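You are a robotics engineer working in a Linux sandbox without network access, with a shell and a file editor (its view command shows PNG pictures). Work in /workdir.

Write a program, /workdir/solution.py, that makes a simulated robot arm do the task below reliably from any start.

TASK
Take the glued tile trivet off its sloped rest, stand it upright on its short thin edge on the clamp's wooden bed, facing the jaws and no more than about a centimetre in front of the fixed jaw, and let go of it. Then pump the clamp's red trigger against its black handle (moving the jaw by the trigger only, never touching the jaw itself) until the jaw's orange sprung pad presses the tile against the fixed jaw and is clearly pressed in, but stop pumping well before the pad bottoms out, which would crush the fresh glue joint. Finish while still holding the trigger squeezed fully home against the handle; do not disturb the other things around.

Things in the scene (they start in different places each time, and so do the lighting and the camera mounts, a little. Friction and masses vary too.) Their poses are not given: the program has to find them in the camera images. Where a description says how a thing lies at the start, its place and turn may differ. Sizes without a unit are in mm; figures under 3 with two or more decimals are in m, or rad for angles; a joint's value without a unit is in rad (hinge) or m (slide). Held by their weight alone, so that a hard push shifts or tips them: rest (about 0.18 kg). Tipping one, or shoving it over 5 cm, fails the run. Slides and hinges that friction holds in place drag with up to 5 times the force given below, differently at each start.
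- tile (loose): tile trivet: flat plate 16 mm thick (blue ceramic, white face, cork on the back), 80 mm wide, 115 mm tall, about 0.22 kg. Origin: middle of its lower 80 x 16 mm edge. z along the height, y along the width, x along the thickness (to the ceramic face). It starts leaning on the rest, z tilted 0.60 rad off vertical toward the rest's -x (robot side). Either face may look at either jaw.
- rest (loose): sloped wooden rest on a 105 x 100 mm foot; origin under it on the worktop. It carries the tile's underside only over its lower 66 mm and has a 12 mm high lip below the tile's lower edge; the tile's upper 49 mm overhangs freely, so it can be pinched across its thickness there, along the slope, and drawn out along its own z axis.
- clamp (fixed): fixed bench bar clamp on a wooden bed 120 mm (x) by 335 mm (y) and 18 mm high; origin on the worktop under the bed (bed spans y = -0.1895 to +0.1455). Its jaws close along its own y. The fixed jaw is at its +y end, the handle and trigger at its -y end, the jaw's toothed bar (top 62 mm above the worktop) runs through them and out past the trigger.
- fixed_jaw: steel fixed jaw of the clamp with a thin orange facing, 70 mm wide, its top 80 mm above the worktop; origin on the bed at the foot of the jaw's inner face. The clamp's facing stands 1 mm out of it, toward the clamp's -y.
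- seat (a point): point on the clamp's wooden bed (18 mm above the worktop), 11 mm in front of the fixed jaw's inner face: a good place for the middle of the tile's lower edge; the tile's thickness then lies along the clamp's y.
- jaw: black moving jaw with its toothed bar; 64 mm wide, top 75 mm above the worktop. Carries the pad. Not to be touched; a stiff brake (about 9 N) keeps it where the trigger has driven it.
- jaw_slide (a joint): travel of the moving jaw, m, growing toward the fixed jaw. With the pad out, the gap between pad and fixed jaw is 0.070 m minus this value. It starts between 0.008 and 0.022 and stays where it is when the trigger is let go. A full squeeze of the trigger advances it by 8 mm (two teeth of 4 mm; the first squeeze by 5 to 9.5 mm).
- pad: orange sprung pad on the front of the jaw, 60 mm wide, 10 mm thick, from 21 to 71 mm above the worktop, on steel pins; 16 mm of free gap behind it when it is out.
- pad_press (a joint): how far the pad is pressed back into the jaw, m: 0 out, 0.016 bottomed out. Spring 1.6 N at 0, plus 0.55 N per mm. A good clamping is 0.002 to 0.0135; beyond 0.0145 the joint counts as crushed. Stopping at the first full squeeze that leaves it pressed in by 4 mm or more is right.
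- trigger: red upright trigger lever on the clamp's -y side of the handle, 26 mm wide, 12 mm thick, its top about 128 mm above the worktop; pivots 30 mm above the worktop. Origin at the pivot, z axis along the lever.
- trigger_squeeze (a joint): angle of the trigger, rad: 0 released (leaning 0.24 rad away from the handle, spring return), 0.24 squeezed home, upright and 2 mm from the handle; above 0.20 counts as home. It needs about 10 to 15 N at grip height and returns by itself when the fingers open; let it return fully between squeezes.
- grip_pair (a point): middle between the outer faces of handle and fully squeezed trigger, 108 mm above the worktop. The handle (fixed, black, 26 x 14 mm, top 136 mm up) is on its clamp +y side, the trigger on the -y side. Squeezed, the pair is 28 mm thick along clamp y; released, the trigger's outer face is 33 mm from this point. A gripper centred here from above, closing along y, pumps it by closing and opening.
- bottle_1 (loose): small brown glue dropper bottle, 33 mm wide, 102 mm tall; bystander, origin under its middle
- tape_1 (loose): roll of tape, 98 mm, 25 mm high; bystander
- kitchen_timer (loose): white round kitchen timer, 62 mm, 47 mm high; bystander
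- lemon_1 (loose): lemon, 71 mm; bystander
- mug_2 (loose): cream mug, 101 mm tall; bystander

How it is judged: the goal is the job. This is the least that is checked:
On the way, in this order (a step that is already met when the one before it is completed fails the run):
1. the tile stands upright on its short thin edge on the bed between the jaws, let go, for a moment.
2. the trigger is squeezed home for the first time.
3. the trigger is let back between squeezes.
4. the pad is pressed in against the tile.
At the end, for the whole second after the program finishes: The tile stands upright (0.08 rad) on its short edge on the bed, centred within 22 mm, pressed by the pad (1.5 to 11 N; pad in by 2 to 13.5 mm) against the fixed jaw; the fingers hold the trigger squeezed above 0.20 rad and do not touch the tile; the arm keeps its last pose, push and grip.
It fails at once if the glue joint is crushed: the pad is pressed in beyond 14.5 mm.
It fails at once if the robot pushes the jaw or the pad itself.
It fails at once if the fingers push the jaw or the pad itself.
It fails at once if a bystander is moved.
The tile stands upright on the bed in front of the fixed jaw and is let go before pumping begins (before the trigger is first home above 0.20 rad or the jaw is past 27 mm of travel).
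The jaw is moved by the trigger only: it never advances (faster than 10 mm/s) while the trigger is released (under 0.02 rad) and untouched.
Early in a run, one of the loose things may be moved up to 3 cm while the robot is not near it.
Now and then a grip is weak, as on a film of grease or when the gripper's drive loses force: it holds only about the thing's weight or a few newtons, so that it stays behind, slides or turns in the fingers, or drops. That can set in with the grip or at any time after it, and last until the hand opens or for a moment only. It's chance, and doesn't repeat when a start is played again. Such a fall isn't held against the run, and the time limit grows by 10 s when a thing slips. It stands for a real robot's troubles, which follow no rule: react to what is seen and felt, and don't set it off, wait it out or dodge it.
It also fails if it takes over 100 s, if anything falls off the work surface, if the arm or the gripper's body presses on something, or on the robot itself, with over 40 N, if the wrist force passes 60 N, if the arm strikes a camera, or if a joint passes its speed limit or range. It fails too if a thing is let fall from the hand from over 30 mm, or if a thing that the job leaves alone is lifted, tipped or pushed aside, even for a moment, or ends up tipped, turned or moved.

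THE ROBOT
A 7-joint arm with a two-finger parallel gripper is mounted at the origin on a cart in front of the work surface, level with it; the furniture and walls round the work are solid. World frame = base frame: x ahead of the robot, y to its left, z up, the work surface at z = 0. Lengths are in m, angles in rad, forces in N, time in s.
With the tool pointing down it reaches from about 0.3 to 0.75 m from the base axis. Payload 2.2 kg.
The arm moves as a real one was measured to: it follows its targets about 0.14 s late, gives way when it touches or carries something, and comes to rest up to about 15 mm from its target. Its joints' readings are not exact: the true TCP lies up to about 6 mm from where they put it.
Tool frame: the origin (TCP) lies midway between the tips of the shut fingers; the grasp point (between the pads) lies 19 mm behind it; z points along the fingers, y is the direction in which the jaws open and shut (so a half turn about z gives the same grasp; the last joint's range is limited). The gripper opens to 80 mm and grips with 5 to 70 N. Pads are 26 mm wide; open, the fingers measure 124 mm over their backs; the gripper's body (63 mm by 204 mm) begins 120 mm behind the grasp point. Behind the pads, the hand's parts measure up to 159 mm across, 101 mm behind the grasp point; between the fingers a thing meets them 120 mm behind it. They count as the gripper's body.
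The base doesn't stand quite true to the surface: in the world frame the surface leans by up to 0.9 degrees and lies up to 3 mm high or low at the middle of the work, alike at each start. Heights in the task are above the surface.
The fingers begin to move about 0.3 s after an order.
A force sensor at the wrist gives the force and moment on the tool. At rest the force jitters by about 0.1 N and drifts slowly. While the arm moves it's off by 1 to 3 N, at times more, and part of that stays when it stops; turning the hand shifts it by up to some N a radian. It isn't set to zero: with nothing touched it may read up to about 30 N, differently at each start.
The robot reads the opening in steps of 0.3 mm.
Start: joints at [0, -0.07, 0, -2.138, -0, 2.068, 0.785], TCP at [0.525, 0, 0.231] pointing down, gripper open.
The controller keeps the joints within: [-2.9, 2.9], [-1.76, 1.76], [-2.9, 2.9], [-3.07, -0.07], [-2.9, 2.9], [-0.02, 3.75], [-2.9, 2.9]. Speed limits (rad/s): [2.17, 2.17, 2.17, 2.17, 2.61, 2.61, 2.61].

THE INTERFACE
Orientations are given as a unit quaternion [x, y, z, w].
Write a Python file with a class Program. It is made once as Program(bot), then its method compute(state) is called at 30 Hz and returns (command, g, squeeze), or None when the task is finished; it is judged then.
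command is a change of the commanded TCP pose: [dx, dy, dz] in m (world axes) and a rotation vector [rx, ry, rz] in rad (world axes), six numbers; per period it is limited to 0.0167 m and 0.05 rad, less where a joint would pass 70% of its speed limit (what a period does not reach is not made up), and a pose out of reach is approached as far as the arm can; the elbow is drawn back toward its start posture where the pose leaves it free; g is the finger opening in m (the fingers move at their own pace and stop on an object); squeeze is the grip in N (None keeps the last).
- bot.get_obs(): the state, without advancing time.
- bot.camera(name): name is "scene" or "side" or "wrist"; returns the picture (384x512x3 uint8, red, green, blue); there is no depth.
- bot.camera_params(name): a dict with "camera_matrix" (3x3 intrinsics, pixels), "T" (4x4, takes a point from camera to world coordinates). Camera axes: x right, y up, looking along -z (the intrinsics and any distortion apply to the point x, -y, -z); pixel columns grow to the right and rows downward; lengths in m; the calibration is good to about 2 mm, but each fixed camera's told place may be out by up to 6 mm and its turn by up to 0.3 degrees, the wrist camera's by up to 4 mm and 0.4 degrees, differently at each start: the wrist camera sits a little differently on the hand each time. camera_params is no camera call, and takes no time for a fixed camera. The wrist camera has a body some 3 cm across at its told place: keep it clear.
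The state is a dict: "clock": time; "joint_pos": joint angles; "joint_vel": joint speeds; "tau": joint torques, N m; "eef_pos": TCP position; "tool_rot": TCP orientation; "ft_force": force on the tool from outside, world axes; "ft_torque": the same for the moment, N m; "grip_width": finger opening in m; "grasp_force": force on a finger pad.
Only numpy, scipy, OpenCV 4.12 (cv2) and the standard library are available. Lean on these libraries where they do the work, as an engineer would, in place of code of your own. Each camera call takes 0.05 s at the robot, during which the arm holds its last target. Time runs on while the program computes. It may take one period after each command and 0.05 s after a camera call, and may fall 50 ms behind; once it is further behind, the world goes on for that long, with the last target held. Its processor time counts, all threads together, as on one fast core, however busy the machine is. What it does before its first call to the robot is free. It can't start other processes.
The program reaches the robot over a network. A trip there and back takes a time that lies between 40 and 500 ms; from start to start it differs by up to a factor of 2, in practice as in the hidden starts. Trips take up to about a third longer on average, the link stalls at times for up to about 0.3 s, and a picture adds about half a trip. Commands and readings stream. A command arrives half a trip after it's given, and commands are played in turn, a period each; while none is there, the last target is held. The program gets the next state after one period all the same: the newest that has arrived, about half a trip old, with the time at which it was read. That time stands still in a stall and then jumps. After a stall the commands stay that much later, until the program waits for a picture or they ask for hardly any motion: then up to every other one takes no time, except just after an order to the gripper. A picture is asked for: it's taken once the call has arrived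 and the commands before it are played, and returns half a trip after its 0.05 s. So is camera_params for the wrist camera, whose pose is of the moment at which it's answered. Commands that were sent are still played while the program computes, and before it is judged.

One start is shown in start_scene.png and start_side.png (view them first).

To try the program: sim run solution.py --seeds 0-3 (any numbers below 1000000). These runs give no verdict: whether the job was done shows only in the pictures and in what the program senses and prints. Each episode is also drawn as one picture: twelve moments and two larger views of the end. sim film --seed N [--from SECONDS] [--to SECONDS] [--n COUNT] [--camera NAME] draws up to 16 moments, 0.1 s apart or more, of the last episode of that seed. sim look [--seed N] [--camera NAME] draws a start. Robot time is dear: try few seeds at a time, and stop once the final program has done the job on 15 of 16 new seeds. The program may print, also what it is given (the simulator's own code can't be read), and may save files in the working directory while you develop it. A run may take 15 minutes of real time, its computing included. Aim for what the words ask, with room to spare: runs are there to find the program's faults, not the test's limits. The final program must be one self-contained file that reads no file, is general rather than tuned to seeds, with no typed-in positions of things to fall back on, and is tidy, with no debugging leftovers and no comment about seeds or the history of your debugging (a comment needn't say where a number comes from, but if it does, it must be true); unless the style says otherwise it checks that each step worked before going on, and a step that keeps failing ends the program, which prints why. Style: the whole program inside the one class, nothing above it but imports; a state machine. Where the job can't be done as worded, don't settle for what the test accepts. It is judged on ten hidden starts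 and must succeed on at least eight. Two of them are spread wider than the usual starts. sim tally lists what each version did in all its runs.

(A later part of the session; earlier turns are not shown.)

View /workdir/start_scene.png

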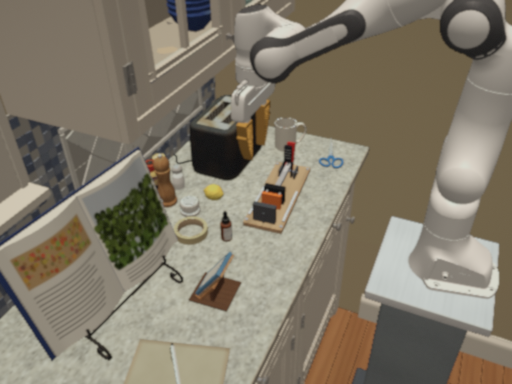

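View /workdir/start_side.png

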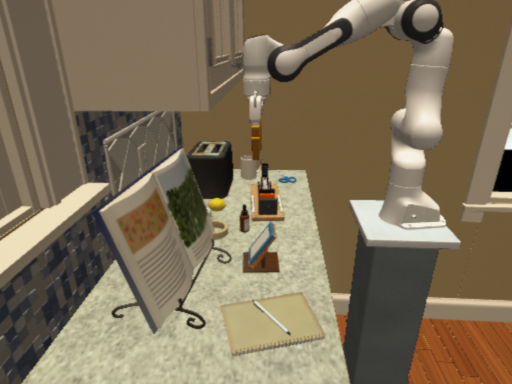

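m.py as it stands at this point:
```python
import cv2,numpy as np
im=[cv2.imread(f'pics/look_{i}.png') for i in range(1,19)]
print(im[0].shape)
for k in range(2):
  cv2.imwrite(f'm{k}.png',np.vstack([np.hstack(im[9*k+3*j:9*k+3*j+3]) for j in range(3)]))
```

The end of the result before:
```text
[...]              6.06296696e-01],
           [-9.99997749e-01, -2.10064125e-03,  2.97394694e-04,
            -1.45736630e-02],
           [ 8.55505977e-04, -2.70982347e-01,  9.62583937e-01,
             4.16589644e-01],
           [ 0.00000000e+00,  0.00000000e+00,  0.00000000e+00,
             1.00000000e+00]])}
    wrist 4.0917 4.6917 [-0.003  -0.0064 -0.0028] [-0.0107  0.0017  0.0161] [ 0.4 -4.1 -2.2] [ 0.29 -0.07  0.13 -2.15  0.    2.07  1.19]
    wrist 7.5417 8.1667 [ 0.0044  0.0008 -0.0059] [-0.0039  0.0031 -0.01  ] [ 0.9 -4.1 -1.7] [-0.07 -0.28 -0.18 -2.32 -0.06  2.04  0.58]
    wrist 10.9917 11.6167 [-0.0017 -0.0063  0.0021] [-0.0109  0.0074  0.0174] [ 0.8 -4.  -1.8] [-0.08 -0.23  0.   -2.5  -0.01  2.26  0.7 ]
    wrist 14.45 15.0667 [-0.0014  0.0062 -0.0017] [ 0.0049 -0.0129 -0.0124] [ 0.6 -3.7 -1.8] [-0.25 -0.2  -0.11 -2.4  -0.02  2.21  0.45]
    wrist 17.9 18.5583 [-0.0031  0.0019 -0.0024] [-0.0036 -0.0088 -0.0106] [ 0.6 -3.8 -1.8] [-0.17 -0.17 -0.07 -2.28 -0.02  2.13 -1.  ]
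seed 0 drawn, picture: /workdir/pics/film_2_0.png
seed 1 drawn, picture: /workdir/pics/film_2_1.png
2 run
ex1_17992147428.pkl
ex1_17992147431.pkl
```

```bash
cd /workdir; cat > m.py <<'E'
import cv2,numpy as np,pickle,glob
for k,f in enumerate(sorted(glob.glob('d/ex1*'))):
  sh,log=pickle.load(open(f,'rb'))
  im=[s[1][...,::-1] for s in sh[2:]]
  cv2.imwrite(f'm{k}.png',cv2.resize(np.vstack([np.hstack(im[2*j:2*j+2]) for j in range(3)]),None,fx=1.6,fy=1.6,interpolation=cv2.INTER_CUBIC))
  if k==0:
    for st,p,r in log[0:170:4]: print(round(st['clock'],2),np.round(p,4),np.round((st['eef_pos']-p)*1000,1),np.round(st['ft_force'],1))
E
python3 m.py
```

View /workdir/m0.png

View /workdir/m1.png

```text
0.0 [0.5252 0.     0.2308] [0. 0. 0.] [ 0.6 -4.2 -1.8]
1.38 [0.5246 0.0028 0.2308] [ 0.6 -2.8  0. ] [ 0.5 -4.1 -1.9]
1.52 [0.523  0.0107 0.2307] [  2.2 -10.7   0. ] [ 0.6 -4.2 -1.8]
1.64 [0.5205 0.0229 0.2307] [  4.7 -22.9   0.1] [ 0.6 -4.1 -1.9]
1.79 [0.5172 0.0386 0.2306] [  7.9 -36.9   0.1] [ 0.1 -4.4 -1.8]
1.92 [0.5135 0.057  0.2306] [ 11.5 -48.8   0. ] [ 0.7 -4.9 -1.4]
2.06 [0.5093 0.0774 0.2305] [ 14.4 -55.3  -0.9] [ 0.3 -4.6 -2. ]
2.18 [0.5048 0.099  0.2304] [ 16.7 -60.5  -2. ] [ 1.1 -4.  -2.2]
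2.32 [0.5003 0.121  0.2304] [ 18.4 -62.9  -3.1] [ 1.2 -4.1 -1.6]
2.46 [0.4959 0.1426 0.2303] [ 19.  -62.1  -3.9] [ 0.6 -4.5 -2.1]
2.58 [0.4917 0.163  0.2302] [ 19.6 -63.4  -4.1] [ 0.8 -3.5 -2.1]
2.72 [0.4879 0.1814 0.2301] [ 18.3 -58.5  -4.2] [ 1.  -4.5 -1.7]
2.85 [0.4847 0.1971 0.2301] [ 15.9 -53.1  -4.2] [ 1.1 -4.2 -1.7]
2.98 [0.4822 0.2093 0.23  ] [ 12.4 -45.9  -4.2] [ 0.3 -4.  -2.1]
3.12 [0.4806 0.2172 0.23  ] [  7.7 -35.8  -4.2] [ 0.8 -4.1 -1.6]
3.25 [0.48 0.22 0.23] [  3.6 -25.6  -4.2] [ 1.1 -3.5 -2.5]
3.38 [0.48 0.22 0.23] [ -0.2 -15.2  -4. ] [ 0.4 -4.2 -2. ]
3.52 [0.48 0.22 0.23] [-2.4 -8.8 -3.5] [ 0.3 -3.6 -2. ]
3.66 [0.48 0.22 0.23] [-3.2 -6.2 -3.1] [ 0.7 -4.  -2.2]
3.78 [0.48 0.22 0.23] [-3.1 -6.3 -3. ] [ 0.7 -3.9 -2.2]
3.92 [0.48 0.22 0.23] [-2.9 -6.8 -3. ] [ 0.7 -4.1 -1.9]
4.06 [0.48 0.22 0.23] [-2.8 -6.9 -2.9] [ 0.7 -3.8 -2. ]
4.78 [0.4797 0.2175 0.2301] [-2.7 -4.  -3. ] [ 0.5 -3.9 -2.3]
4.94 [0.4785 0.2072 0.2308] [-1.5  6.3 -3.6] [ 0.7 -3.9 -2.1]
5.07 [0.4765 0.1899 0.2318] [ 0.7 23.3 -4.6] [ 0.4 -4.  -1.9]
5.19 [0.4738 0.1669 0.2331] [ 4.4 44.1 -5.9] [ 0.4 -3.6 -1.4]
5.33 [0.4705 0.1393 0.2347] [10.9 64.  -7.5] [ 0.1 -3.4 -1.8]
5.47 [0.4669 0.1084 0.2366] [ 17.5  80.5 -10.1] [ 0.8 -3.3 -1.9]
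5.6 [0.463  0.0754 0.2385] [ 21.3  91.9 -12. ] [ 0.6 -2.7 -2.5]
5.71 [0.459  0.0415 0.2405] [ 23.8 103.6 -12.6] [ 0.6 -3.7 -3.1]
5.87 [0.455  0.0079 0.2425] [ 23.4  99.9 -11.1] [ 1.  -3.6 -1.9]
6.01 [ 0.4513 -0.0242  0.2444] [22.5 95.6 -9.9] [ 0.6 -3.9 -1.6]
6.13 [ 0.4478 -0.0536  0.2461] [21.6 92.2 -9.4] [ 1.1 -3.6 -2.1]
6.27 [ 0.4448 -0.079   0.2476] [20.  83.5 -8.9] [ 0.4 -4.1 -1.4]
6.4 [ 0.4424 -0.0993  0.2488] [18.  71.8 -8.2] [ 0.6 -3.4 -1.5]
6.53 [ 0.4408 -0.1133  0.2496] [15.7 56.9 -7.4] [ 0.8 -4.  -1.9]
6.67 [ 0.44   -0.1197  0.25  ] [12.7 38.9 -7.1] [ 0.3 -4.8 -1.3]
6.78 [ 0.44 -0.12  0.25] [ 9.7 23.7 -7.3] [ 0.4 -4.2 -2.1]
6.92 [ 0.44 -0.12  0.25] [ 6.3  9.5 -7.5] [ 0.4 -4.4 -2. ]
7.07 [ 0.44 -0.12  0.25] [ 4.9  3.7 -7.5] [ 0.7 -4.7 -2. ]
7.21 [ 0.44 -0.12  0.25] [ 4.7  2.9 -7.3] [ 0.4 -4.4 -1.9]
7.33 [ 0.44 -0.12  0.25] [ 4.9  3.3 -7. ] [ 0.4 -4.  -1.8]
7.47 [ 0.44 -0.12  0.25] [ 4.9  3.1 -6.7] [ 0.4 -4.  -1.7]
```

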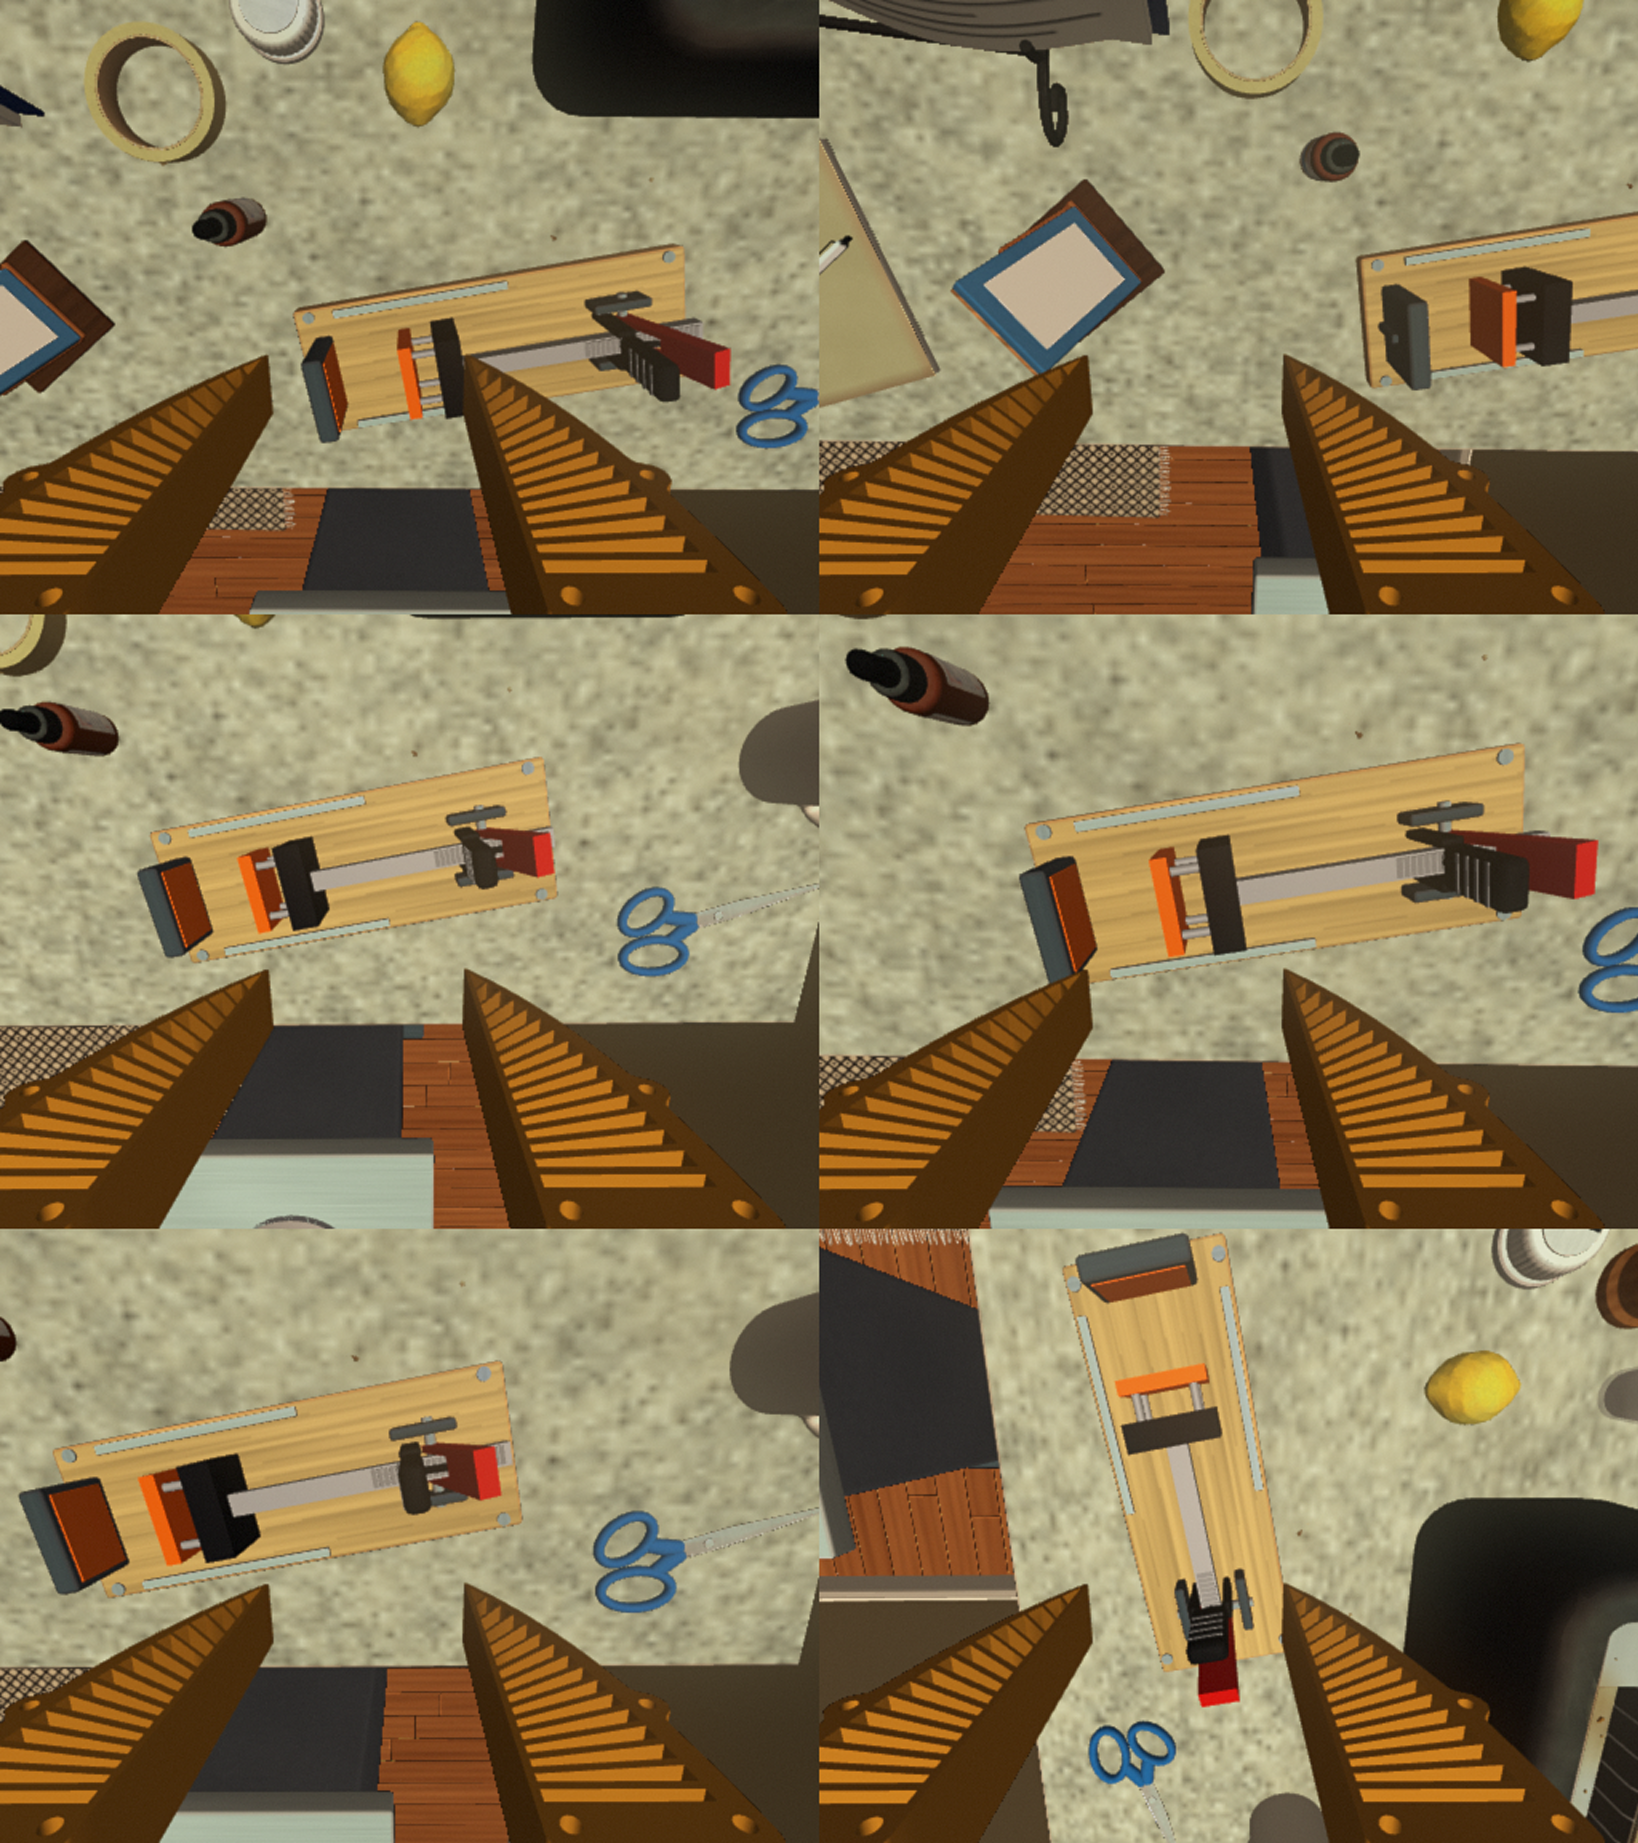

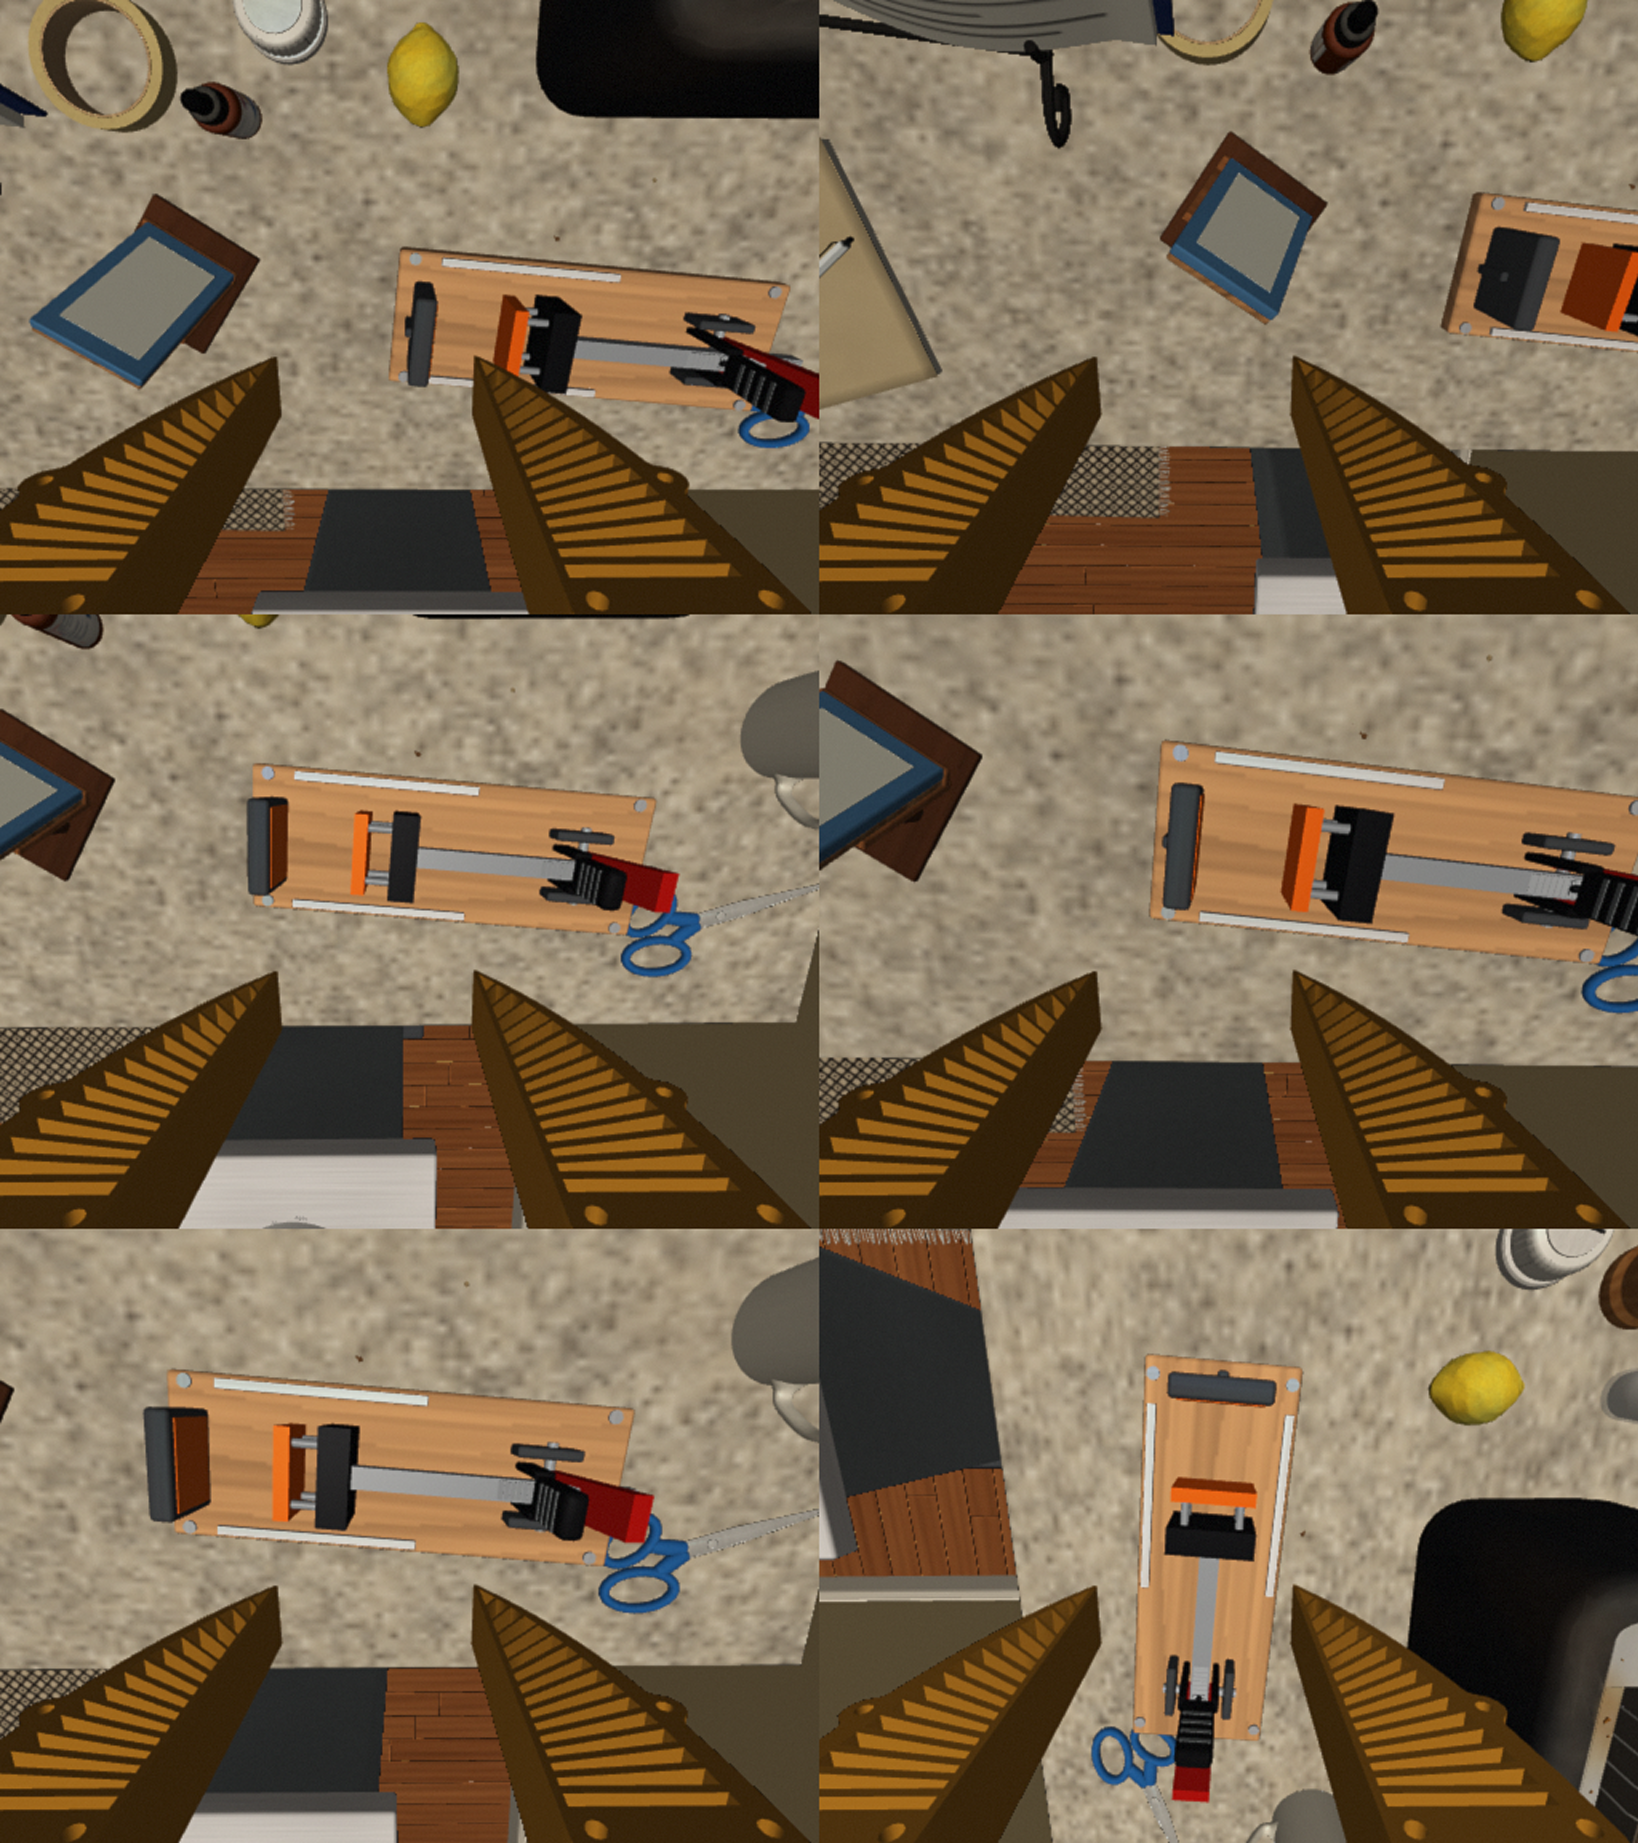

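```bash
cd /workdir; mkdir -p L; for s in $(seq 0 29); do f=$(sim look --seed $s --camera wrist | awk '{print $2}'); cp $f L/w$s.png; done; python3 -c "
import cv2,numpy as np
im=[cv2.resize(cv2.imread(f'L/w{i}.png')[:320],None,fx=.8,fy=.8,interpolation=cv2.INTER_AREA) for i in range(6,30)]
cv2.imwrite('m0.png',np.vstack([np.hstack(im[4*j:4*j+4]) for j in range(6)]))
import pickle,glob
sh,_=pickle.load(open(sorted(glob.glob('d/ex1*'))[0],'rb'))
sh2,_=pickle.load(open(sorted(glob.glob('d/ex1*'))[1],'rb'))
z=lambda a:cv2.resize(a[...,::-1],None,fx=5,fy=5,interpolation=cv2.INTER_NEAREST)
cv2.imwrite('m1.png',np.vstack([np.hstack([z(sh[3][1][100:250,70:230]),z(sh2[3][1][70:220,190:350])]),np.hstack([z(sh[4][1][190:340,150:310]),z(sh2[6][1][70:220,80:240])])]))
from scipy.spatial.transform import Rotation as R
for s in sh[2:]+sh2[2:4]:
  o=s[3];E=np.eye(4);E[:3,:3]=R.from_quat(o['tool_rot']).as_matrix();E[:3,3]=o['eef_pos'];M=np.linalg.inv(E)@s[2]['T'];print(M[:3,3].round(5),R.from_matrix(M[:3,:3]).as_rotvec().round(4))
"
```

View /workdir/m0.png

View /workdir/m1.png

```text
[ 0.08104  0.01457 -0.18584] [2.0725 2.0768 0.2853]
[ 0.08104  0.01457 -0.18584] [2.0725 2.0768 0.2853]
[ 0.08104  0.01458 -0.18584] [2.0725 2.0768 0.2853]
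[ 0.08104  0.01457 -0.18584] [2.0725 2.0768 0.2853]
[ 0.08104  0.01457 -0.18584] [2.0725 2.0768 0.2853]
[ 0.08104  0.01457 -0.18584] [2.0725 2.0768 0.2853]
[ 0.08104  0.01457 -0.18584] [2.0725 2.0768 0.2853]
[ 0.08104  0.01457 -0.18584] [2.0725 2.0768 0.2853]
```

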